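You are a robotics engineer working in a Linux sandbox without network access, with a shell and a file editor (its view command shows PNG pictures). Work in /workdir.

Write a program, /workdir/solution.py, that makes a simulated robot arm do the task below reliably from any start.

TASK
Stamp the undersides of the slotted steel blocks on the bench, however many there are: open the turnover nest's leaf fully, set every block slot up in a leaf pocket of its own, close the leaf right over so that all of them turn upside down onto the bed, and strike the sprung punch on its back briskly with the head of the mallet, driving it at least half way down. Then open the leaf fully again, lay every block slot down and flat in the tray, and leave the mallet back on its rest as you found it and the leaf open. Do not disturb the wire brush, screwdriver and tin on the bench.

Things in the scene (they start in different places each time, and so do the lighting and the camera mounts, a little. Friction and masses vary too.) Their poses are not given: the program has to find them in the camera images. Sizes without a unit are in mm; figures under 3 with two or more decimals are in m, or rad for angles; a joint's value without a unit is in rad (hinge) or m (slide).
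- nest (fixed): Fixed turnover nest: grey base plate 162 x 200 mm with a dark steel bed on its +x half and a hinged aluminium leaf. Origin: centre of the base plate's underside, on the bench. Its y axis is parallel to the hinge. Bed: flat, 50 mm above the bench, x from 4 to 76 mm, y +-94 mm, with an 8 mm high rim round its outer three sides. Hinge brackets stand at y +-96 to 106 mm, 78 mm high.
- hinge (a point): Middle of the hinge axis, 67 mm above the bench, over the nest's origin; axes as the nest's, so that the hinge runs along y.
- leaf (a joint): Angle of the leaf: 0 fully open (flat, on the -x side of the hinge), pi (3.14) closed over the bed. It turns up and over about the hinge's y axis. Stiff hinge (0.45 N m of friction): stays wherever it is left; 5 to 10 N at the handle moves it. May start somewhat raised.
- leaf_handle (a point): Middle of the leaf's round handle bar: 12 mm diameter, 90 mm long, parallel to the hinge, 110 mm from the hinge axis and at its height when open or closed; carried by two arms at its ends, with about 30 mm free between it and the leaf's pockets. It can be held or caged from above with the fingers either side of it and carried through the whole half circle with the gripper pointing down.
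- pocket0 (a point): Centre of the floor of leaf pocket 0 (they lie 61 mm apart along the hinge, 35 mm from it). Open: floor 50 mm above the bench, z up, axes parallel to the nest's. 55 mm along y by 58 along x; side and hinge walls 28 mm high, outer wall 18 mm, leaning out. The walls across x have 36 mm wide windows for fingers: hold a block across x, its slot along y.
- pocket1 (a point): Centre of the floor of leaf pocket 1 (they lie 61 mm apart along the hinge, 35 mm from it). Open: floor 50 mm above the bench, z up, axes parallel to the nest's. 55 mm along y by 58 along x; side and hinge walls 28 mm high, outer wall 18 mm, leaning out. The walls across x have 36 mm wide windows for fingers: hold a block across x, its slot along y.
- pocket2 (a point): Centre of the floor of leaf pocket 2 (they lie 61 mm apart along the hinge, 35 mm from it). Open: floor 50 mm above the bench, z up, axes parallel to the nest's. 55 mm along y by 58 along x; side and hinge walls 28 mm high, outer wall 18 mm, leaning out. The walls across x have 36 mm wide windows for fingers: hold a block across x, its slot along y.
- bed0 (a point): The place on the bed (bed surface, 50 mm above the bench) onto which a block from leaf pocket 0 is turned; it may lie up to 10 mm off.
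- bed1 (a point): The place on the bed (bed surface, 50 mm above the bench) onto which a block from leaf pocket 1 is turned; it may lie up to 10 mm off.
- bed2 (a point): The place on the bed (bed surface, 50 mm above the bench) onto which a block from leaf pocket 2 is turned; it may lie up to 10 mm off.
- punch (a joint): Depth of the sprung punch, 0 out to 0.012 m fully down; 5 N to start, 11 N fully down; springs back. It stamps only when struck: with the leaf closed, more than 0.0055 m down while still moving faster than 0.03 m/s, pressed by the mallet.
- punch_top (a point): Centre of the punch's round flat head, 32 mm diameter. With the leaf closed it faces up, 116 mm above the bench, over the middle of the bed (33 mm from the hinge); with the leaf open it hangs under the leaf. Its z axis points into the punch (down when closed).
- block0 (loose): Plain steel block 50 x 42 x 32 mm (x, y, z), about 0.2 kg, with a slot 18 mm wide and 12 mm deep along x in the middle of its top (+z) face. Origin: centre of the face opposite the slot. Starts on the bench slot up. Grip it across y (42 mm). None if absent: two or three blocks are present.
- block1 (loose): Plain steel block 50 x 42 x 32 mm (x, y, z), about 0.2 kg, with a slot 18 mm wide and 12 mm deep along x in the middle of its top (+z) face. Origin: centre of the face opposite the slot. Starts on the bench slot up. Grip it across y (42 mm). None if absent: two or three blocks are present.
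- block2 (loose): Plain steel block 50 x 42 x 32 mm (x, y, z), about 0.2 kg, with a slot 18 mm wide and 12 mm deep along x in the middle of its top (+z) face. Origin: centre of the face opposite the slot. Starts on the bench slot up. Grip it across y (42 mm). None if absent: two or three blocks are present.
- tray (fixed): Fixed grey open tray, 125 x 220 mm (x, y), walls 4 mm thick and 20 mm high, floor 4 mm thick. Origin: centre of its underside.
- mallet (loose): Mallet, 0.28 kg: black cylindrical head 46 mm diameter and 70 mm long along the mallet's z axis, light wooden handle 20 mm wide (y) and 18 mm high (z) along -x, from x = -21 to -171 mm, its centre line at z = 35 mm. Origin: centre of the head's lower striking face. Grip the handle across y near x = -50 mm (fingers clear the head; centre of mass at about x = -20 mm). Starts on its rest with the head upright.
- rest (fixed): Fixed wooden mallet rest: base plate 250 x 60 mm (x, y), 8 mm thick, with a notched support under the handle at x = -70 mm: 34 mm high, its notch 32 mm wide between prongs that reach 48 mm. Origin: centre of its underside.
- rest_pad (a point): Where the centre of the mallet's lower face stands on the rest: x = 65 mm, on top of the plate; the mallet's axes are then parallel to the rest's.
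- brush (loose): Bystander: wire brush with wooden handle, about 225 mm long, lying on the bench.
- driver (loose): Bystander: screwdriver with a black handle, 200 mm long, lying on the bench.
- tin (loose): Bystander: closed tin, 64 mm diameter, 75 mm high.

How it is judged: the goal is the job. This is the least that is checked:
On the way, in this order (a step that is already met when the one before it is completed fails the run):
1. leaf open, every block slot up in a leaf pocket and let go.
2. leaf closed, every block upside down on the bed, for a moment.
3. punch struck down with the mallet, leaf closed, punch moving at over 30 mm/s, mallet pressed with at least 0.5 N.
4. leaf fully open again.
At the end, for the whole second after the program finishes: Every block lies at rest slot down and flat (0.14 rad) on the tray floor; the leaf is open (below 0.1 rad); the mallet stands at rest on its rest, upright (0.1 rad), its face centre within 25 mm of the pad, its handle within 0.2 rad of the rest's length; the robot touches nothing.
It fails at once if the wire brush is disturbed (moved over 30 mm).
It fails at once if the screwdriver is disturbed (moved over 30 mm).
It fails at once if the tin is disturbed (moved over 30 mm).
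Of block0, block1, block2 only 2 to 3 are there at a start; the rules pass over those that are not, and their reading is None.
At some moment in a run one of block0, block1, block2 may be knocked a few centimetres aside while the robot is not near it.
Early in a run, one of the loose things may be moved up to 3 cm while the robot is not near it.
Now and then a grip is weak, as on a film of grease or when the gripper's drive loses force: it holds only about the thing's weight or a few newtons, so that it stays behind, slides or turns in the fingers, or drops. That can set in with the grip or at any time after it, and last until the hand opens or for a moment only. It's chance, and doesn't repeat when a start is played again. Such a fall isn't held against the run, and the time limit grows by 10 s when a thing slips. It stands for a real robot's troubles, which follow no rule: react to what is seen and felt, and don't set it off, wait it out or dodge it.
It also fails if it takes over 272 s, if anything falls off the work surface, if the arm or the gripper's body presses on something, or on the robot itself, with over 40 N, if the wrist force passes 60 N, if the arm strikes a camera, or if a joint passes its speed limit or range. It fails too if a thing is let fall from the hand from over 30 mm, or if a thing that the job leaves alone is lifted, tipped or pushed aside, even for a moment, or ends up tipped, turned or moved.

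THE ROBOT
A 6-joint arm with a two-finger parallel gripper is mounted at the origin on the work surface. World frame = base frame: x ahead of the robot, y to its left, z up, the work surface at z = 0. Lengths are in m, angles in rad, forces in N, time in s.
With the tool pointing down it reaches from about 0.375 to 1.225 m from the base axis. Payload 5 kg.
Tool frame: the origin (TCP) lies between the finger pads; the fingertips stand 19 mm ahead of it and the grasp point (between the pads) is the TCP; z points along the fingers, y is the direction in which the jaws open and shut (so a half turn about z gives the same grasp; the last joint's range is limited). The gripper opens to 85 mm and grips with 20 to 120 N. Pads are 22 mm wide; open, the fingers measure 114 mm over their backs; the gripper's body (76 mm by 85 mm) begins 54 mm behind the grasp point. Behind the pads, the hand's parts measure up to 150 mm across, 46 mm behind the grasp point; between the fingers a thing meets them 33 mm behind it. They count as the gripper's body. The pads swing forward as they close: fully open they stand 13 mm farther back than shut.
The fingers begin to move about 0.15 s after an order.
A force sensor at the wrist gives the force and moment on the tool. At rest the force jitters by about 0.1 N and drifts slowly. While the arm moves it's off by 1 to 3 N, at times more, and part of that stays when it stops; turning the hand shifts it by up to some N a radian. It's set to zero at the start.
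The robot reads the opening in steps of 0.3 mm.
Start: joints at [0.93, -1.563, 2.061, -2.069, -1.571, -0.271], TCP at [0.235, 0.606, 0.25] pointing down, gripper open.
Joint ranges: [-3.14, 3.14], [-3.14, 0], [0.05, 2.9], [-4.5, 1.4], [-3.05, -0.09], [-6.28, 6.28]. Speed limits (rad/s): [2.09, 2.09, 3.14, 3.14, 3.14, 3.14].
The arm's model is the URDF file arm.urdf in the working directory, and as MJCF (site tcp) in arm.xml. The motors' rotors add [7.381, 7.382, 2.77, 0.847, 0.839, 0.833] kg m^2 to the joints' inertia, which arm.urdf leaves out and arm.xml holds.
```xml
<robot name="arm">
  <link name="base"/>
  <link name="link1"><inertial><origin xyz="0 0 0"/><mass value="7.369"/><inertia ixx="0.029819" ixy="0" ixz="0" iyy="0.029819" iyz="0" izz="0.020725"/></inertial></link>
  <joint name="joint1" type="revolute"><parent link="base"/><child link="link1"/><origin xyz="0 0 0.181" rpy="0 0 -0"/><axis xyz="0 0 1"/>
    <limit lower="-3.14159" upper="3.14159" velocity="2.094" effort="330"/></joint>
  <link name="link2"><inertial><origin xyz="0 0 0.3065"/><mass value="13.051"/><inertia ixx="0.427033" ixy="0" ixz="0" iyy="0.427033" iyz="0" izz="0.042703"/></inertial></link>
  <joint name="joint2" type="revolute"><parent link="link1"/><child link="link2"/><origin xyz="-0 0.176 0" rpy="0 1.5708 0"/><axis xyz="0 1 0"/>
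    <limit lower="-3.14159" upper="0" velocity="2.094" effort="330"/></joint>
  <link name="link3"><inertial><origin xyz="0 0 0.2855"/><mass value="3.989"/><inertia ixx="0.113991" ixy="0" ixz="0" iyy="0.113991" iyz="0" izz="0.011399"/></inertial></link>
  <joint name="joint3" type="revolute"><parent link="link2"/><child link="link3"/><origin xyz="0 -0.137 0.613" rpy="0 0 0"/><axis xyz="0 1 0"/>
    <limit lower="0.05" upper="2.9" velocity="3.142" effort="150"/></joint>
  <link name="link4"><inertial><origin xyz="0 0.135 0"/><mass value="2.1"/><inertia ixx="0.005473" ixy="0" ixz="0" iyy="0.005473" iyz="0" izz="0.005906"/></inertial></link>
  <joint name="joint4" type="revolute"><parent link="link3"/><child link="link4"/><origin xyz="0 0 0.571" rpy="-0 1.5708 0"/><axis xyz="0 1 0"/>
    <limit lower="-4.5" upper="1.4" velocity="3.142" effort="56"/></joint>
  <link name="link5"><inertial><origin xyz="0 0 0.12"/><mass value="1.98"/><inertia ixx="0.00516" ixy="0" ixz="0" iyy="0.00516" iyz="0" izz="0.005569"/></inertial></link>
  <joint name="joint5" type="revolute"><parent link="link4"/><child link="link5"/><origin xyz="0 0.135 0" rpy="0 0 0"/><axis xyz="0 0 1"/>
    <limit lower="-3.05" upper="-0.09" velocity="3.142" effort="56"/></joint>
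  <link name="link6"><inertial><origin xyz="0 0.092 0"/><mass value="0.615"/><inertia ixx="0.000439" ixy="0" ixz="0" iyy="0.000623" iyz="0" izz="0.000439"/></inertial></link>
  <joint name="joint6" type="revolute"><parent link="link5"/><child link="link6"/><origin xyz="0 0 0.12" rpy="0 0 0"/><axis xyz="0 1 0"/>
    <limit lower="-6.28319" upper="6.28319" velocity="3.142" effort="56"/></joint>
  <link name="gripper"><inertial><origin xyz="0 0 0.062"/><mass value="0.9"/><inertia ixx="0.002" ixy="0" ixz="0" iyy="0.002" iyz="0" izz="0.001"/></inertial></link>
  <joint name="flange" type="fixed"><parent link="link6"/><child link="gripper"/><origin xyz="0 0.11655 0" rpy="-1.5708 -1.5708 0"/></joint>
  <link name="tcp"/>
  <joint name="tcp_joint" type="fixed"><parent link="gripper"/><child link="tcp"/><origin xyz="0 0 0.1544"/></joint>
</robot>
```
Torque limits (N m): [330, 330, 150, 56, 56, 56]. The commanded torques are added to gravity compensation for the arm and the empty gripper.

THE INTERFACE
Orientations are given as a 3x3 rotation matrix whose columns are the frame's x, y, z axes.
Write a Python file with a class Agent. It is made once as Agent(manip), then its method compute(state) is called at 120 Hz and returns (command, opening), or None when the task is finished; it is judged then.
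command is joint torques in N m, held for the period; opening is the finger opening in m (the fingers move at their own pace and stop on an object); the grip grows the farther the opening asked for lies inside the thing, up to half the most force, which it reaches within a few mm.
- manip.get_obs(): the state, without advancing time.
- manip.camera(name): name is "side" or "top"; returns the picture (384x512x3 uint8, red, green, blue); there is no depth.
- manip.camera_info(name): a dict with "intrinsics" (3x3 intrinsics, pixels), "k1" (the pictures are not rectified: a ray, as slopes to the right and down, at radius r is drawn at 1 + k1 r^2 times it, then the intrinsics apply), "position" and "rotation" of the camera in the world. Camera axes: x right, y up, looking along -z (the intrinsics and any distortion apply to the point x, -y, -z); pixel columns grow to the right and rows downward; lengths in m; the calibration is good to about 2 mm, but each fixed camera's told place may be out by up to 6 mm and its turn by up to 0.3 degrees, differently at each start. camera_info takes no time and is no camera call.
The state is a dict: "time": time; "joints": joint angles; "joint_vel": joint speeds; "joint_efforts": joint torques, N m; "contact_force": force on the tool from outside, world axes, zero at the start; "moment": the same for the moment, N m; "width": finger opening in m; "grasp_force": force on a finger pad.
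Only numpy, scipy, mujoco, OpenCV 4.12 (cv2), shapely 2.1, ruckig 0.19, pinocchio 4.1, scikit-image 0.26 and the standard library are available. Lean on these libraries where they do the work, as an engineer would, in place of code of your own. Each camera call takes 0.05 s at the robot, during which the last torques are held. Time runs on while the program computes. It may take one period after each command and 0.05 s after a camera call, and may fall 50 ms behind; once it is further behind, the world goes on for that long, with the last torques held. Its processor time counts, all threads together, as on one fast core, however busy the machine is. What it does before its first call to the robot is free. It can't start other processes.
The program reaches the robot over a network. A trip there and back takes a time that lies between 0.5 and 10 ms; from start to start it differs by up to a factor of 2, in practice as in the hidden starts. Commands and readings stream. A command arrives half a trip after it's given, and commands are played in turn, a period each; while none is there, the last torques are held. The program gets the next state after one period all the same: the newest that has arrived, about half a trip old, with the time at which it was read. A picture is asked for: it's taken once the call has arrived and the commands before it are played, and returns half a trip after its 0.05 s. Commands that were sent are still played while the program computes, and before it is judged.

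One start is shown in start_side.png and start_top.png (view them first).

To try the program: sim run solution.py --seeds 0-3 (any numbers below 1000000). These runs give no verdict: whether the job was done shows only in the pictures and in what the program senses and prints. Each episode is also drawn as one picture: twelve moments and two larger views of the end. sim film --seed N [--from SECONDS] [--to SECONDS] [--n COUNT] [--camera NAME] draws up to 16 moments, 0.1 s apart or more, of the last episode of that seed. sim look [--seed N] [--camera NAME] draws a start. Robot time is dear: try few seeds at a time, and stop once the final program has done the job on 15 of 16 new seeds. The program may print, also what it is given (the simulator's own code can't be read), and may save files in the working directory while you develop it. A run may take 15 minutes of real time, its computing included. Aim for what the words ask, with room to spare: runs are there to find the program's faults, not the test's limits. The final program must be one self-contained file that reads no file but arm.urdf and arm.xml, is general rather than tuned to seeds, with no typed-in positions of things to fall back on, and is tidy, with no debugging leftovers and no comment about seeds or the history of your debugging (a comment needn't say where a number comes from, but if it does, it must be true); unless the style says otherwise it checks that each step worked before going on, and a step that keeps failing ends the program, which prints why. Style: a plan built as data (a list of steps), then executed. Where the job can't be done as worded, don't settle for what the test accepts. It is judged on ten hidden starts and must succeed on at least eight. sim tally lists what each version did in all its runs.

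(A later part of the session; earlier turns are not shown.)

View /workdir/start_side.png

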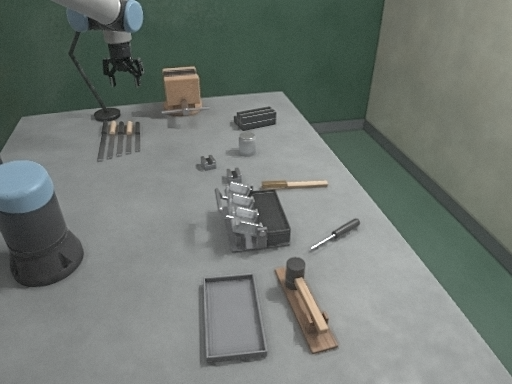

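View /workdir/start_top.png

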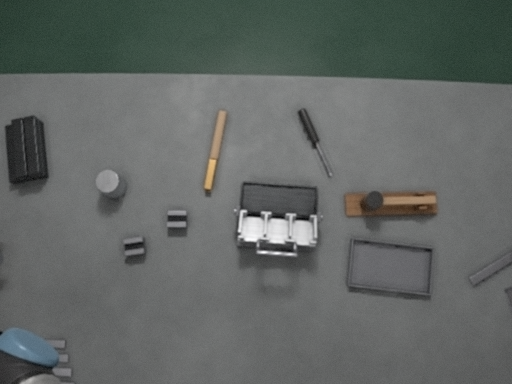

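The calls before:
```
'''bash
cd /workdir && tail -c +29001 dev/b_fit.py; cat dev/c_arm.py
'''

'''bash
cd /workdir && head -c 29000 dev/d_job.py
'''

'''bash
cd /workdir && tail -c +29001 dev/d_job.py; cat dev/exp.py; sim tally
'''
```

```text
# ---------------------------------------------------------------- moving

def pointing_down(yaw):
    return rot("z", yaw) @ np.diag([1.0, -1.0, -1.0])


class Arm:
    """Computed-torque control along a reference pose. The gains are low enough to yield in contact."""
    STIFFNESS, DAMPING = 170.0, 21.0
    VISCOUS = np.array([4.8, 2.8, 1.5, 0.5, 0.5, 0.5])  # measured joint damping, N m s
    COLLISION = 30.0

    def __init__(self, model, state):
        self.model, self.data = model, mujoco.MjData(model)
        self.opening = 0.085
        self.push = np.zeros(3)  # force added at the TCP
        self.held = None  # width of the thing in the hand
        self.faltered = False  # whether the grip on it has been weak at any time
        self.coasting = False
        self.forces = deque(maxlen=12)
        self.sense(state)
        self.resume()

    def kinematics(self, joints):
        self.data.qpos[:] = joints
        mujoco.mj_kinematics(self.model, self.data)
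        mujoco.mj_comPos(self.model, self.data)
        jacobian = np.zeros((6, 6))
        mujoco.mj_jacSite(self.model, self.data, jacobian[:3], jacobian[3:], 0)
        return self.data.site_xpos[0].copy(), self.data.site_xmat[0].reshape(3, 3).copy(), jacobian

    def sense(self, state):
        self.time, self.width = state["time"], state["width"]
        self.grasp_force = state["grasp_force"]
        self.faltered |= self.held is not None and self.grasp_force < 45
        self.joints, self.speeds = np.array(state["joints"]), np.array(state["joint_vel"])
        self.tcp, self.attitude, self.jacobian = self.kinematics(self.joints)
        self.forces.append(np.array(state["contact_force"]))
        self.force = np.mean(list(self.forces)[-3:], 0)

    def resume(self):
        """Takes the present pose as the reference."""
        self.goal, self.turn = self.tcp.copy(), self.attitude.copy()
        self.reference = deque([self.joints] * 5, maxlen=5)
        self.coasting = False

    def torque(self):
        if self.coasting:
            return np.zeros(6)
        q = self.reference[-1]
        for _ in range(2):
            position, turn, jacobian = self.kinematics(q)
            twist = np.r_[self.goal - position, 0.5 * np.cross(turn.T, self.turn.T).sum(0)]
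            q = q + np.linalg.solve(jacobian, twist)
        self.reference.append(q)
        # The feedback follows the feed-forward by two periods, which is about the loop's delay.
        r = self.reference
        speed = (r[2] - r[0]) / (2 * DT)
        wanted = (r[4] - 2 * r[3] + r[2]) / DT ** 2
        wanted += self.STIFFNESS * (r[1] - self.joints) + self.DAMPING * (speed - self.speeds)
        self.kinematics(self.joints)
        self.data.qvel[:], self.data.qacc[:] = speed, wanted
        mujoco.mj_comVel(self.model, self.data)
        torque = np.zeros(6)
        mujoco.mj_rne(self.model, self.data, 1, torque)
        return torque + self.model.dof_armature * wanted + self.VISCOUS * speed + self.jacobian[:3].T @ self.push

    def wait(self, seconds):
        for _ in range(round(seconds / DT)):
            yield

    def wake(self):
        if self.coasting:
            yield from self.wait(0.05)
            self.resume()

    def lost_hold(self):
        return self.held is not None and self.width < self.held - 5 * MM

    def follow(self, path, length, speed, acceleration=1.5, until=None):
        """Runs the reference along path(share). Returns where the TCP was if until() stopped it."""
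        if length < 1e-5:
            return None
        planner, now, then = ruckig.Ruckig(1, DT), ruckig.InputParameter(1), ruckig.OutputParameter(1)
        now.target_position, now.max_velocity = [length], [speed]
        now.max_acceleration, now.max_jerk = [acceleration], [np.pi ** 2 * acceleration]  # round figures can trip Ruckig's solver
        stopped = trouble = None
        running, limit = True, max(self.COLLISION, np.linalg.norm(self.force) + 8)
        while running:
            running = planner.update(now, then) == ruckig.Result.Working
            then.pass_to_input(now)
            path(then.new_position[0] / length)
            yield
            if stopped is None:
                if np.linalg.norm(self.force) > limit:
                    trouble = "the hand ran into something"
                elif self.lost_hold():
                    trouble = "the thing slipped out of the hand"
                if trouble or (until and until()):
                    stopped = self.tcp.copy()
                    now.control_interface = ruckig.ControlInterface.Velocity
                    now.max_acceleration, now.max_jerk = [3.0], [80.0]
        require(trouble is None, trouble)
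        return stopped

    def move(self, goal, turn=None, speed=0.5, acceleration=1.5, until=None):
        """Goes straight to a pose; on long ways it swings round the base instead."""
        start, first, goal = self.goal.copy(), self.turn.copy(), np.array(goal)
        twist = np.zeros(3) if turn is None else Rotation.from_matrix(turn @ first.T).as_rotvec()
        distance = np.linalg.norm(goal - start)
        polar = [np.array([np.hypot(*p[:2]), np.arctan2(p[1], p[0]), p[2]]) for p in (start, goal)]
        swing = polar[1][1] - polar[0][1]
        if abs(twist[2]) > 1 and np.hypot(*twist[:2]) < 0.05 and abs(self.joints[5] + swing - twist[2]) > 5.2:
            twist *= 1 - 2 * np.pi / np.linalg.norm(twist)  # the long way round keeps the last joint in range

        def path(share):
            if distance > 0.45:
                radius, bearing, height = polar[0] + share * (polar[1] - polar[0])
                self.goal = np.array([radius * np.cos(bearing), radius * np.sin(bearing), height])
            else:
                self.goal = start + share * (goal - start)
            self.turn = spin(share * twist) @ first

        length = max(distance, 0.46 * abs(swing), 0.32 * np.linalg.norm(twist - swing * UP))
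        return (yield from self.follow(path, length, speed, acceleration, until))

    def to_height(self, height, **options):
        return (yield from self.move(np.r_[self.goal[:2], height], **options))

    def heading(self, yaw):
        """The hand pointing down at this yaw or the opposite one, whichever keeps the wrist mid-range."""
        return pointing_down(wrap(yaw - np.pi / 2 - 0.3, np.pi) + np.pi / 2 + 0.3)

    def travel(self, goal, turn, height, speed=0.55):
        """Goes over to a pose, no lower than a height."""
        yield from self.wake()
        if self.goal[2] < height - MM:
            yield from self.to_height(height)
        yield from self.move(np.r_[goal[:2], max(height, goal[2])], turn, speed)
        yield from self.move(goal)

    def feel(self, way, threshold, speed=0.025):
        """Moves slowly along a vector. Returns where it met resistance, or None."""
        yield from self.wait(0.15)
        rest, direction = np.mean(self.forces, 0), way / np.linalg.norm(way)
        return (yield from self.move(self.goal + way, speed=speed, acceleration=0.5,
                                     until=lambda: (rest - self.force) @ direction > threshold))

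    def fingers(self, opening):
        """Orders an opening and waits until the fingers have stopped."""
        self.opening = opening
        yield from self.wait(0.2)
        widths = deque(maxlen=12)
        for _ in range(180):
            widths.append(self.width)
            if len(widths) == widths.maxlen and np.ptp(widths) < 0.4 * MM:
                break
            yield

    def land(self, height, threshold=3.5):
        """Goes down to a surface expected at this TCP height. Returns how much higher it was met, or None."""
        yield from self.wait(0.15)
        rest = np.mean(self.forces, 0)[2]
        for end, speed in ((height + 3 * MM, 0.025), (height - 7 * MM, 0.01)):
            if end < self.goal[2]:
                touch = yield from self.to_height(end, speed=speed, acceleration=0.5,
                                                  until=lambda: self.force[2] - rest > threshold)
                if touch is not None:
                    return touch[2] - height
        return None

    def grip(self, width, weight=0.0, squeeze=14 * MM, firm=45.0):
        """Closes gently on a thing, and takes hold again if the grip feels weak."""
        for _ in range(3):
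            for opening in np.arange(self.opening, width - min(squeeze, 5 * MM), -0.04 * DT):
                self.opening = opening
                yield
            yield from self.fingers(width - squeeze)
            require(abs(self.width - width) < 3.5 * MM,
                    f"the fingers closed to {self.width / MM:.0f} mm, not {width / MM:.0f}")
            if self.grasp_force > firm:
                self.held, self.push, self.faltered = width, weight * UP, False
                return
            print('   regrip',self.grasp_force)
            yield from self.fingers(width + 0.012)
        raise StepFailed("the grip stays weak")

    def release(self, opening):
        self.held, self.push = None, np.zeros(3)
        yield from self.fingers(opening)
```

```text
# ---------------------------------------------------------------- the job

@dataclass
class Grasp:
    """A grasp from above across one axis of a block."""
    block: Block
    axis: int
    tcp: np.ndarray
    yaw: float
    overlap: float  # height over which the pads meet the block

    @classmethod
    def across(cls, axis, block, relief):
        """The most central grasp for which the hand has room, or else the least cramped."""
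        jaws = block.turn[:, axis]
        yaw, half = np.arctan2(jaws[1], jaws[0]) + QUARTER, (BLOCK_SIZE[axis] + PLAY) / 2

        def shifted(shift):
            tool = Frame(*Frame(*block.centre[:2], yaw).point(shift)[:2], yaw)

            def ground(inner, outer, half_width):
                return max(relief.under(tool.point(0, side * (inner + outer) / 2), (half_width, (outer - inner) / 2), yaw).max()
                           for side in (-1, 1))

            height = max(block.bottom + TIP + 2 * MM, block.centre[2] + 5 * MM,
                         ground(half - 0.006, half + 0.008, 0.012) + TIP,  # fingertips
                         ground(half, half + 0.028, 0.016) - 0.012,  # links
                         ground(half, 0.075, 0.02) - 0.04,  # knuckles
                         ground(0.0, 0.044, 0.04) - 0.05)  # body
            overlap = block.centre[2] + min(block.height / 2, 0.025) - (height - TIP)
            return cls(block, axis, tool.point(z=height), yaw, overlap - 0.05 * max(abs(jaws[2]) - 0.2, 0))

        return max((shifted(shift * MM) for shift in (0, 4, -4, 8, -8)), key=lambda grasp: min(grasp.overlap, 0.02))

    @property
    def possible(self):
        return self.overlap > 0.012


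class Job:
    """The actions that the plan's steps call."""

    def __init__(self, arm, scene):
        self.arm, self.scene = arm, scene
        self.lookout = arm.tcp.copy(), arm.attitude.copy()  # the start pose is clear of both cameras' views
        self.count = 0
        self.turned_over = False
        self.blocks = []  # all blocks, as last seen
        self.others = []  # the blocks other than the one being handled
        self.last_place = None  # where that one was last known to be
        self.stray = None  # a fallen block that is ready to go into the tray
        self.laid = []  # the blocks in the tray
        self.in_hand = None  # origin of the held thing in the tool frame
        self.mallet_fell_at = None

    def look(self):
        """Takes pictures from the lookout. The arm coasts at rest until it next moves, so they can be studied."""
        arm = self.arm
        if np.linalg.norm(arm.goal - self.lookout[0]) > 0.02:
            yield from arm.travel(*self.lookout, CLEAR_Z, speed=0.7)
            yield from arm.wait(0.3)
        arm.coasting = True
        yield from arm.wait(0.03)
        self.scene.capture()

    # -- finding the way about

    def survey(self):
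        scene = self.scene
        yield from self.look()
        scene.find_nest()
        scene.find_tray()
        scene.find_rest()
        self.blocks = scene.bench_blocks()
        self.count = len(self.blocks)
        require(2 <= self.count <= len(ROWS), f"{self.count} blocks are seen on the bench")
        scene.align_side_camera(self.blocks)

    def touch_nest(self):
        """Finds the bed's rim with the closed fingertips and corrects the cameras by it."""
        arm, nest = self.arm, self.scene.nest
        arm.opening = 0.0
        sides, ends = [], []
        yield from arm.travel(nest.point(0.045, 0.066, BED_Z + TIP + 0.015), arm.heading(nest.yaw), CLEAR_Z)
        gap = yield from arm.land(BED_Z + TIP)
        require(gap is not None and gap < 3 * MM, "the bed is not where it was seen")
        yield from arm.to_height(BED_Z + TIP + 3 * MM)
        for sign in (1, -1):
            spot = nest.point(0.045, 0.066 * sign, arm.goal[2])
            for way, touches in ((nest.along(0, 0.04 * sign), sides), (nest.along(0.04, 0), ends)):
                yield from arm.move(spot, speed=0.3)
                touch = yield from arm.feel(way, 2.5, 0.02)
                require(touch is not None, "the bed's rim is not where it was seen")
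                touches.append(nest.local(touch))
            yield from arm.move(spot)
        slope = (ends[0][0] - ends[1][0]) / (ends[0][1] - ends[1][1])
        middle = np.mean(sides, 0)
        x = ends[0][0] + slope * (middle[1] - ends[0][1]) + PAD_WIDTH / 2 - RIM_X
        y = middle[1] + slope * (middle[0] - x)
        print('corr',np.round([x,y,-slope],4))
        require(abs(slope) < 0.04 and np.hypot(x, y) < 0.02, "touch and sight disagree about the nest")
        self.scene.correct(Frame(*nest.point(x, y)[:2], nest.yaw - np.arctan(slope)))

    # -- the leaf

    def handle(self, angle):
        return self.scene.nest.point(-HANDLE_RADIUS * np.cos(angle), 0, HINGE_Z + HANDLE_RADIUS * np.sin(angle))

    def turn_leaf(self, target):
        """Carries the leaf over by its handle, then presses it home, which also shows that it is there."""
        arm, scene = self.arm, self.scene
        if scene.leaf_angle is None:
            yield from self.look()
            scene.find_leaf()
        angle, scene.leaf_angle = scene.leaf_angle, None
        if abs(target - angle) > 0.25:
            yield from self.carry_leaf(angle, target)
            yield from arm.move(np.r_[self.handle(target)[:2], arm.goal[2]])
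        else:
            arm.opening = 0.0
            over = np.r_[self.handle(target)[:2], self.handle(angle)[2] + 0.036]
            yield from arm.travel(over, arm.heading(scene.nest.yaw + QUARTER), CLEAR_Z)
        yield from arm.fingers(0.0)
        require(arm.width < 4 * MM, "the leaf's handle slid up between the fingers")
        gap = yield from arm.land(HINGE_Z + BAR / 2 + TIP, 15.0)
        require(gap is not None, "the leaf's handle is not near its stop")
        yield from arm.to_height(arm.goal[2] + 0.008)
        scene.leaf_angle = abs(target - np.arcsin(max(gap, 0) / HANDLE_RADIUS))
        require(gap < 3 * MM, f"the leaf's handle stops {gap / MM:.0f} mm short", Jammed)

    def carry_leaf(self, start, target):
        arm, nest = self.arm, self.scene.nest
        yield from self.reach(self.handle(start), arm.heading(nest.yaw + QUARTER), BAR, 0.03, "the leaf's handle")
        yield from arm.wait(0.1)
        bias = np.mean(arm.forces, 0)
        yield from arm.grip(BAR, squeeze=1.2 * MM, firm=8.0)
        rolled, pressure = 0.0, deque([arm.grasp_force], maxlen=50)

        def swing(first, last, speed):
            def path(share):
                # The bar rolls on the pads as it turns, so the hand gives way up and down to the radial force.
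                # It is held lightly near the stops and only caged in between.
                nonlocal rolled
                angle = first + share * (last - first)
                outward = (arm.force - bias) @ nest.along(-np.cos(angle), 0, np.sin(angle))
                rolled = np.clip(rolled + 0.0012 * DT * outward * np.sin(angle), -2 * MM, 11 * MM)
                arm.goal = self.handle(angle) + rolled * UP
                arm.opening = BAR + (1.0 if np.sin(angle) > 0.85 else -1.2) * MM
                pressure.append(arm.grasp_force)

            def halt():
                return max(pressure) < 0.3 or (last == end and arm.force[2] - bias[2] > 14)

            yield from arm.follow(path, abs(last - first) * HANDLE_RADIUS, speed, 0.25, halt)
            require(max(pressure) >= 0.3, "the leaf's handle slipped out of the hand")

        if target > start:
            stages = [] if self.turned_over else [(TIPPING[0], 0.1), (TIPPING[1], 0.025)]
            stages += [(target - 0.33, 0.1), (target - 0.04, 0.025)]
        else:
            stages = [(target + 0.12, 0.1), (target + 0.04, 0.025)]
        end, sense = stages[-1][0], np.sign(target - start)
        for angle, speed in stages:
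            if (angle - start) * sense > 0:
                yield from swing(start, angle, speed)
                start = angle
        self.turned_over |= sense > 0
        yield from arm.release(0.024)
        yield from arm.to_height(arm.goal[2] - rolled + 0.033)

    # -- the blocks

    def reach(self, tcp, turn, width, depth, name, height=CLEAR_Z):
        """Brings the open fingers down either side of a thing, feeling the way for the last depth."""
        arm = self.arm
        arm.opening = width + PLAY
        yield from arm.travel(tcp - depth * turn[:, 2], turn, height)
        touch = yield from arm.feel(depth * turn[:, 2], 4.5)
        require(touch is None, f"the fingers did not pass {name}")

    def pick(self, grasp, height=CLEAR_Z):
        arm, block, width = self.arm, grasp.block, BLOCK_SIZE[grasp.axis]
        depth = block.bottom + block.height + TIP + 3 * MM - grasp.tcp[2]
        yield from self.reach(grasp.tcp, arm.heading(grasp.yaw), width, max(depth, 0.01), "the block", height)
        yield from arm.grip(width, BLOCK_WEIGHT)
        self.in_hand = (block.centre - grasp.tcp) @ arm.turn

    def set_down(self, centre, turn, height, guard):
        """Carries the block to a place and feels its way down. Returns by how much it lands too high."""
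        seat = centre - turn @ self.in_hand
        yield from self.arm.travel(seat + guard * UP, turn, height, 0.4)
        gap = yield from self.arm.land(seat[2])
        require(gap is not None, "the block meets nothing to stand on")
        return gap

    def let_go(self):
        arm = self.arm
        yield from arm.release(arm.held + 0.014)
        yield from arm.move(arm.goal - 0.04 * arm.turn[:, 2], speed=0.2)

    @contextmanager
    def handling(self, block, unplanned=False):
        """Reports a failure as a lost block, unless the block can only have stayed where it was."""
        try:
            yield
        except StepFailed as reason:
            held = self.arm.held is not None
            self.last_place = self.arm.tcp if held else block.centre
            if unplanned or (held and np.linalg.norm(self.arm.tcp - block.centre) > 0.062):
                raise Lost(reason) from None
            raise

    def choose(self, blocks, placed):
        """The grasp across y for whichever block is easiest to get at."""
        def others(block):
            return [other for other in blocks + placed if other is not block]

        grasp = max((Grasp.across(1, block, self.scene.relief(others(block))) for block in blocks),
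                    key=lambda grasp: min(grasp.overlap, 0.02))
        self.others, self.last_place = others(grasp.block), grasp.block.centre
        self.scene.note_backdrop(grasp.block, self.others)
        return grasp

    def account_for(self, blocks):
        """Checks that no block is missing, and prepares the search for it if one is."""
        if len(blocks) < self.count:
            self.others = blocks
            self.last_place = max((old.centre for old in self.blocks),
                                  key=lambda old: min([np.linalg.norm(old - new.centre) for new in blocks] + [1]))
            self.scene.note_missing(blocks)
            raise Lost(f"only {len(blocks)} of {self.count} blocks are to be seen")
        require(len(blocks) == self.count, f"{len(blocks)} blocks are seen in place of {self.count}")
        self.blocks = blocks

    def look_at_pockets(self):
        scene = self.scene
        yield from self.look()
        loaded, waiting = scene.pocket_blocks(), scene.bench_blocks()
        if scene.top.empty is None:
            scene.note_empty(waiting)
        self.account_for([*loaded.values(), *waiting])
        return loaded, waiting

    def load_pocket(self, number):
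        """Sets one more block into a pocket, unless that many are in them already."""
        arm, nest = self.arm, self.scene.nest
        loaded, waiting = yield from self.look_at_pockets()
        if len(loaded) >= number:
            return
        grasp = self.choose(waiting, list(loaded.values()))
        require(grasp.possible, "the block is hemmed in", Lost)
        seat = min((nest.point(POCKET_X, row, BED_Z + BLOCK_SIZE[2] / 2) for row in ROWS if row not in loaded),
                   key=lambda seat: np.linalg.norm(seat - grasp.tcp))
        with self.handling(grasp.block):
            yield from self.pick(grasp)
            height = CARRY_Z
            for offset in (0, 3, -3, 6, -6):
                gap = yield from self.set_down(seat + nest.along(0, offset * MM), arm.heading(nest.yaw + QUARTER),
                                               height, POCKET_DEPTH + (0.028 if arm.faltered else 0.006))
                print('insert',offset,round(gap,4))
                if gap < POCKET_DEPTH - 4 * MM:
                    break
                height = arm.goal[2] + 6 * MM
            else:
                raise StepFailed("the block does not go into the pocket")
            yield from self.let_go()
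        self.last_place = seat
        require(gap < 8 * MM, "the block may not lie flat in its pocket", Lost)

    def check_pockets(self):
        loaded, _ = yield from self.look_at_pockets()
        require(len(loaded) == self.count, f"{len(loaded)} of {self.count} blocks are in the pockets")
        self.blocks = [Block.lying([*self.scene.nest.point(-POCKET_X, row)[:2], 0], BED_Z) for row in loaded]

    def centre_blocks(self):
        """Slides the blocks on the bed to where the leaf can close over them."""
        arm, nest = self.arm, self.scene.nest
        yield from self.look()
        blocks = self.scene.bed_blocks()
        print('bed',[(nest.local(b.centre)[:2].round(4),round(wrap(b.yaw-nest.yaw-QUARTER,np.pi),3)) for b in blocks])
        require(len(blocks) == self.count, f"{len(blocks)} of {self.count} blocks are on the bed")
        places = np.array([nest.local(block.centre) for block in blocks])
        rows = min(permutations(ROWS, self.count), key=lambda rows: np.sum((places[:, 1] - rows) ** 2))
        height = CLEAR_Z
        for n, (block, (x, y, z), row) in enumerate(zip(blocks, places, rows)):
            if x > 0.040 or abs(y - row) > 2.5 * MM or abs(wrap(block.yaw - nest.yaw - QUARTER, np.pi)) > 0.08:
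                yield from self.pick(Grasp.across(1, block, self.scene.relief(blocks[:n] + blocks[n + 1:])), height)
                turn, blocks[n] = arm.heading(nest.yaw + QUARTER), Block.lying(
                    [*nest.point(0.036, row)[:2], nest.yaw + QUARTER], BED_Z, SLOT_DOWN)
                yield from arm.move(blocks[n].centre - turn @ self.in_hand + MM * UP, turn, 0.05)
                yield from self.let_go()
                height = arm.goal[2]

    def follow_knocks(self):
        """Finds a block in the tray anew if it has moved since the last pictures."""
        for n, block in enumerate(self.laid):
            if self.scene.has_moved(block):
                self.others = self.laid[:n] + self.laid[n + 1:]
                self.scene.note_missing(self.others)
                self.last_place = self.laid.pop(n).centre
                raise Lost("a block in the tray has moved")

    def in_tray(self, block):
        x, y, _ = self.scene.tray.local(block.centre)
        return block.faces(-1) and abs(x) < 0.04 and abs(y) < 0.088 and abs(block.bottom - TRAY_Z) < 5 * MM

    def tray_places(self):
        """Places for a block in the tray, those with room for it and the fingers first."""
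        tray, relief = self.scene.tray, self.scene.relief(self.laid)
        places = [tray.point(x, y, TRAY_Z + BLOCK_SIZE[2] / 2) for x in (0, -0.015, 0.015)
                  for y in (-0.068, 0, 0.068, *np.arange(-0.074, 0.075, 0.0074))]
        return sorted(places, key=lambda place: relief.under(place, (0.038, 0.03), tray.yaw).max() > 0.01)

    def unload(self, number):
        """Lays one more block in the tray, unless that many are in it already."""
        arm, scene = self.arm, self.scene
        if len(self.laid) >= number:
            return
        grasp, self.stray = self.stray, None
        unplanned = grasp is not None
        if not unplanned:
            yield from self.look()
            waiting = scene.bed_blocks()
            self.account_for(waiting + self.laid)
            grasp = self.choose(waiting, self.laid)
            require(grasp.possible, "the block is hemmed in", Lost)
        seat, turn = self.tray_places()[0], arm.heading(scene.tray.yaw + QUARTER)
        with self.handling(grasp.block, unplanned):
            yield from self.pick(grasp)
            gap = yield from self.set_down(seat, turn, CARRY_Z, 0.036)
            print('tray',round(gap,4))
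            require(gap < 0.026, "something is in the way in the tray")
            yield from self.let_go()
        self.last_place = seat
        yield from self.look()
        block = scene.find_block(seat, self.others, Block.lying([*seat[:2], scene.tray.yaw + QUARTER], TRAY_Z, SLOT_DOWN))
        require(self.in_tray(block), "the block does not lie slot down in the tray", Lost)
        self.laid.append(block)
        self.follow_knocks()

    def recover_block(self, slot):
        """Finds a stray block and brings it to lie slot up (1) or down (-1) where the plan can use it."""
        scene, expected = self.scene, None
        for _ in range(5):
            yield from self.look()
            block = scene.find_block(self.last_place, self.others, expected)
            self.last_place, relief = block.centre, scene.relief(self.others)
            grasps = [Grasp.across(axis, block, relief) for axis in range(3)]
            if slot > 0 and block.faces(slot):
                x, _, z = scene.nest.local(block.centre)
                seated = abs(x - POCKET_X) < 0.012 and abs(block.bottom - BED_Z) < 5 * MM
                usable = seated or (block.bottom < 3 * MM and grasps[1].possible)
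                if usable and len(scene.pocket_blocks()) + len(scene.bench_blocks()) == self.count:
                    return
            elif slot < 0 and self.in_tray(block):
                return self.laid.append(block)
            elif slot < 0 and block.faces(slot) and grasps[1].possible:
                self.stray = grasps[1]
                return
            grasps = [grasp for grasp in grasps if abs(block.turn[2, grasp.axis]) < 0.65]
            rolling = [g for g in grasps if g.axis < 2 and g.possible and block.level and not block.faces(slot)]
            with self.handling(block, unplanned=True):
                expected = yield from self.set_aside(rolling[0] if rolling else max(grasps, key=lambda g: g.overlap),
                                                     slot if rolling else 0)
            self.last_place = expected.centre
        raise StepFailed("the block does not come to lie the right way up")

    def set_aside(self, grasp, slot):
        """Puts a block on a bare part of the bench, rolled over one edge towards slot up (1) or down (-1)
        or not at all (0). Returns how it should lie then."""
        arm, block, spot = self.arm, grasp.block, self.scene.free_spot()
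        yield from self.pick(grasp)
        jaws = block.turn[:, grasp.axis]
        turns = [rot("z", spot.yaw - np.arctan2(jaws[1], jaws[0]) + flip) for flip in (0, np.pi)]
        level = min(turns, key=lambda turn: slot * (turn @ block.turn[:, 2]) @ spot.along(0, 1))
        lean = spin(-abs(slot) * ROLL * spot.along(1, 0)) @ level
        upright, leaning = level @ arm.turn, lean @ arm.turn
        centre = spot.point(z=Block(block.centre, lean @ block.turn).height / 2)
        yield from arm.travel(spot.point(z=0.09), upright, max(CARRY_Z, arm.goal[2] + 0.06), 0.4)
        yield from arm.move(centre - leaning @ self.in_hand + 0.03 * UP, leaning, 0.3)
        yield from self.set_down(centre, leaning, 0.0, 0.03)
        yield from self.let_go()
        yield from arm.move(spot.point(0, 0.03, CLEAR_Z), upright, 0.4)
        landed = rot("z", -spot.yaw) @ lean @ block.turn
        lie = max((rot("z", flip) @ lie for lie in LIES for flip in (0, np.pi)), key=lambda lie: np.sum(lie * landed))
        return Block.lying([*spot.point(0, 0.008 * abs(slot))[:2], spot.yaw], 0.0, lie)

    # -- the mallet

    def take_mallet(self):
        arm = self.arm
        yield from self.look()
        face, turn = self.scene.find_mallet(self.mallet_fell_at)
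        require(turn[2, 2] > 0.8, "the mallet lies on its side, and this hand cannot stand it up")
        jaws = np.cross(UP, turn[:, 0])
        jaws /= np.linalg.norm(jaws)
        yaw = np.arctan2(turn[1, 0], turn[0, 0])
        hand = spin(-np.arcsin(turn[2, 0]) * jaws) @ arm.heading(yaw)
        tcp = face + turn @ (-MALLET_GRIP, 0, HANDLE_Z)
        self.mallet_fell_at = tcp
        yield from self.reach(tcp, hand, HANDLE_WIDTH + 0.008, 0.033, "the mallet's handle", max(CLEAR_Z, tcp[2] + 0.06))
        yield from arm.grip(HANDLE_WIDTH, MALLET_WEIGHT)
        self.in_hand = (face - tcp) @ hand
        self.in_hand[1] = 0.0

    def carry_mallet(self, face, guard):
        """Brings the mallet, lying as on its rest, over a place. Returns the TCP's height for that place."""
        arm, rest = self.arm, self.scene.rest
        turn = pointing_down(rest.yaw + (0 if self.in_hand[0] > 0 else np.pi))
        seat = face - turn @ self.in_hand
        yield from arm.travel(np.r_[seat[:2], MALLET_Z], turn, MALLET_Z, 0.4)
        yield from arm.to_height(seat[2] + (0.045 if arm.faltered else guard))  # a mallet that slipped hangs lower
        return seat[2]

    def strike(self):
        arm = self.arm
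        height = yield from self.carry_mallet(self.scene.nest.point(*PUNCH), 0.008)
        gap = yield from arm.land(height, 2.5)
        print('punch',gap)
        require(gap is not None and abs(gap) < 3 * MM, "the mallet has moved in the hand")
        height += gap
        yield from arm.to_height(height + 0.03)
        yield from arm.wait(0.15)
        bias, trace, arm.faltered = np.mean(arm.forces, 0)[2], [], False

        def record():
            trace.append((height - arm.tcp[2], -arm.jacobian[2] @ arm.speeds, arm.force[2] - bias))

        yield from arm.to_height(height - STROKE, speed=0.2, acceleration=4.0, until=record)
        yield from arm.to_height(height + 0.02, speed=0.2, acceleration=2.0, until=record)
        depth, speed, force = np.transpose(trace)
        brisk = speed[depth > 6 * MM].max(initial=0)
        print(f"         struck {depth.max() / MM:.1f} mm deep, {brisk:.2f} m/s at half way, {force.max():.1f} N")
        require(brisk > 0.07 and force.max() > 8 and not arm.faltered, "the blow was too weak")

    def return_mallet(self):
        arm = self.arm
        if arm.held is None:
            return
        height = yield from self.carry_mallet(self.scene.rest.point(PAD_X, 0, PLATE_Z), 0.02)
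        gap = yield from arm.land(height, 4.5)
        print('rest',gap)
        require(gap is not None, "the mallet meets nothing to stand on")
        yield from arm.release(0.04)
        yield from arm.to_height(arm.goal[2] + 0.05, speed=0.2)
        self.mallet_fell_at = None if gap < 2 * MM else arm.goal

    def check_mallet(self):
        yield from self.look()
        rest = self.scene.rest
        face, turn = self.scene.find_mallet(self.mallet_fell_at)
        print('mallet',rest.local(face).round(4),(turn[:,0]@rest.along(1,0)).round(4))
        require(np.linalg.norm(face - rest.point(PAD_X, 0, PLATE_Z)) < 0.008 and turn[2, 2] > np.cos(0.07)
                and turn[:, 0] @ rest.along(1, 0) > np.cos(0.08), "the mallet is not properly on its rest")

    def check_result(self):
        yield from self.look()
        self.scene.find_leaf()
        require(self.scene.leaf_angle < 0.08, "the leaf is not open")
        require(len(self.laid) == self.count and not self.scene.bed_blocks(), "not all blocks are in the tray")

    def back_off(self):
        """Gets the hand clear after a failure. A block is set down where it is; the mallet stays in the hand."""
        arm = self.arm
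        yield from arm.wake()
        if arm.held == HANDLE_WIDTH:
            self.mallet_fell_at = arm.tcp
            if not arm.lost_hold():
                return
        if arm.lost_hold():
            arm.held = None
        elif arm.held in BLOCK_SIZE:
            yield from arm.to_height(arm.tcp[2] + 2 * MM)
            yield from arm.feel(-arm.tcp[2] * UP, 3.5)
        yield from arm.release(arm.width + 0.012)
        yield from arm.move(arm.goal - 0.04 * arm.turn[:, 2], speed=0.2)
        yield from arm.move(np.r_[arm.goal[:2], max(arm.goal[2], CLEAR_Z)], Rotation.align_vectors(-UP, arm.turn[:, 2])[0].as_matrix() @ arm.turn, 0.4)


# ---------------------------------------------------------------- the plan

@dataclass
class Step:
    name: str
    action: Callable
    arguments: tuple = ()
    remedies: dict = field(default_factory=dict)  # kind of failure -> steps to run before the next try
    retry_from: str = ""  # the step to go back to after a failure, if not this one


def make_plan(count):
    blocks = range(1, count + 1)
    open_leaf = Step("open the leaf", Job.turn_leaf, (0.0,))
    take_mallet = Step("take the mallet", Job.take_mallet)
    return_mallet = Step("put the mallet back", Job.return_mallet, remedies={StepFailed: [take_mallet]})
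    slot_up = {Lost: [Step("recover the block slot up", Job.recover_block, (1,))]}
    slot_down = {Lost: [Step("recover the block slot down", Job.recover_block, (-1,))]}
    unjam = {Jammed: [open_leaf, Step("centre the blocks on the bed", Job.centre_blocks)]}
    return [
        Step("touch the nest", Job.touch_nest),
        open_leaf,
        *[Step(f"load block {n}", Job.load_pocket, (n,), slot_up) for n in blocks],
        Step("check the pockets", Job.check_pockets, (), slot_up, retry_from=f"load block {count}"),
        Step("close the leaf", Job.turn_leaf, (np.pi,), unjam),
        take_mallet,
        Step("strike the punch", Job.strike, (), {StepFailed: [return_mallet, take_mallet]}),
        return_mallet,
        open_leaf,
        *[Step(f"unload block {n}", Job.unload, (n,), slot_down) for n in blocks],
        Step("check the mallet", Job.check_mallet, (), {StepFailed: [take_mallet, return_mallet]}),
        Step("check the result", Job.check_result, (), {StepFailed: [open_leaf]}, retry_from=f"unload block {count}"),
    ]


def execute(job, plan, tries=5):
    """Runs the steps in turn. Returns whether all of them worked."""
    names, failures, index = [step.name for step in plan], Counter(), 0
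    while index < len(plan):
        step = plan[index]
        try:
            yield from step.action(job, *step.arguments)
        except StepFailed as failure:
            print(f"{job.arm.time:5.1f} s  {step.name}: {failure}")
            failures[index] += 1
            with suppress(StepFailed):
                yield from job.back_off()
            if failures[index] == tries:
                print(f"Giving up: '{step.name}' failed {tries} times, last because {failure}.")
                return False
            for kind, remedy in step.remedies.items():
                if isinstance(failure, kind) and not (yield from execute(job, remedy, tries)):
                    return False
            if step.retry_from:
                index = names.index(step.retry_from)
        else:
            print(f"{job.arm.time:5.1f} s  {step.name}: done")
            index += 1
    return True


class Agent:
    def __init__(self, manip):
        self.model = mujoco.MjModel.from_xml_path("arm.xml")
        self.model.opt.gravity[:] = 0  # the robot compensates gravity itself
        self.manip, self.arm, self.program = manip, None, None

    def run(self):
        job = Job(self.arm, Scene(self.manip))
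        if (yield from execute(job, [Step("survey the bench", Job.survey)])):
            if (yield from execute(job, make_plan(job.count))):
                print(f"Finished: {job.count} blocks stamped and laid in the tray.")

    def compute(self, state):
        if self.arm is None:
            self.arm = Arm(self.model, state)
            self.program = self.run()
        self.arm.sense(state)
        try:
            next(self.program)
        except StopIteration:
            return None
        return self.arm.torque(), self.arm.opening
```

```text

# development only: put a block in awkward places, then let the recovery deal with it
def misplace(job, kind):
    arm, sc = job.arm, job.scene
    loaded, waiting = yield from job.look_at_pockets()
    g = job.choose(waiting, list(loaded.values()))
    if kind == 'flip':
        job.last_place = g.block.centre
        yield from job.recover_block(-1); job.stray=None
        return
    if kind == 'end':
        e = yield from job.set_aside(g, -1); job.last_place = e.centre; return
    yield from job.pick(g)
    n, t = sc.nest, sc.tray
    p, yaw = {'divider': (n.point(-.035, .012, .094), n.yaw+QUARTER+.1), 'traywall': (t.point(.05, .05, .036), t.yaw+.5),
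              'rim': (n.point(.045, .078, .074), n.yaw+1.2), 'wall2': (n.point(-.012, .05, .094), n.yaw+1.9),
              'tray': (t.point(.02, -.03, .02), t.yaw+.7)}[kind]
    yield from job.set_down(p, arm.heading(yaw), CARRY_Z, .01)
    yield from job.let_go(); job.last_place = p
_mp=make_plan
def make_plan(c):
    P=_mp(c)[:2]
    for k in KINDS: P+=[Step('misplace '+k,misplace,(k,)),Step('recover',Job.recover_block,(1,))]
    return P
version 1, dev/probe.py: 2 runs, on seeds 0-1; peak wrist force 0 N, highest fall 0 mm, largest shift of a thing to be left alone 0 mm
version 2, dev/probe.py: 24 runs, on seeds 0-23; peak wrist force 0 N, highest fall 0 mm, largest shift of a thing to be left alone 0 mm
version 3, dev/dyn.py: 1 runs, on seeds 0; peak wrist force 60 N, highest fall 0 mm, largest shift of a thing to be left alone 0 mm
version 4, dev/dyn.py: 1 runs, on seeds 0; peak wrist force 1 N, highest fall 0 mm, largest shift of a thing to be left alone 0 mm
version 5, dev/try.py: 1 runs, on seeds 0; peak wrist force 35 N, highest fall 1 mm, largest shift of a thing to be left alone 0 mm
version 6, dev/try.py: 1 runs, on seeds 0; peak wrist force 30 N, highest fall 4 mm, largest shift of a thing to be left alone 0 mm
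version 7, dev/try.py: 2 runs, on seeds 0-1; peak wrist force 22 N, highest fall 4 mm, largest shift of a thing to be left alone 0 mm
version 8, dev/try.py: 2 runs, on seeds 1-2; peak wrist force 36 N, highest fall 5 mm, largest shift of a thing to be left alone 0 mm
version 9, dev/try.py: 1 runs, on seeds 3; peak wrist force 16 N, highest fall 0 mm, largest shift of a thing to be left alone 0 mm
version 10, dev/try.py: 1 runs, on seeds 4; peak wrist force 19 N, highest fall 0 mm, largest shift of a thing to be left alone 0 mm
version 11, dev/try.py: 1 runs, on seeds 4; peak wrist force 18 N, highest fall 2 mm, largest shift of a thing to be left alone 0 mm
The program as it stands hasn't run.
```

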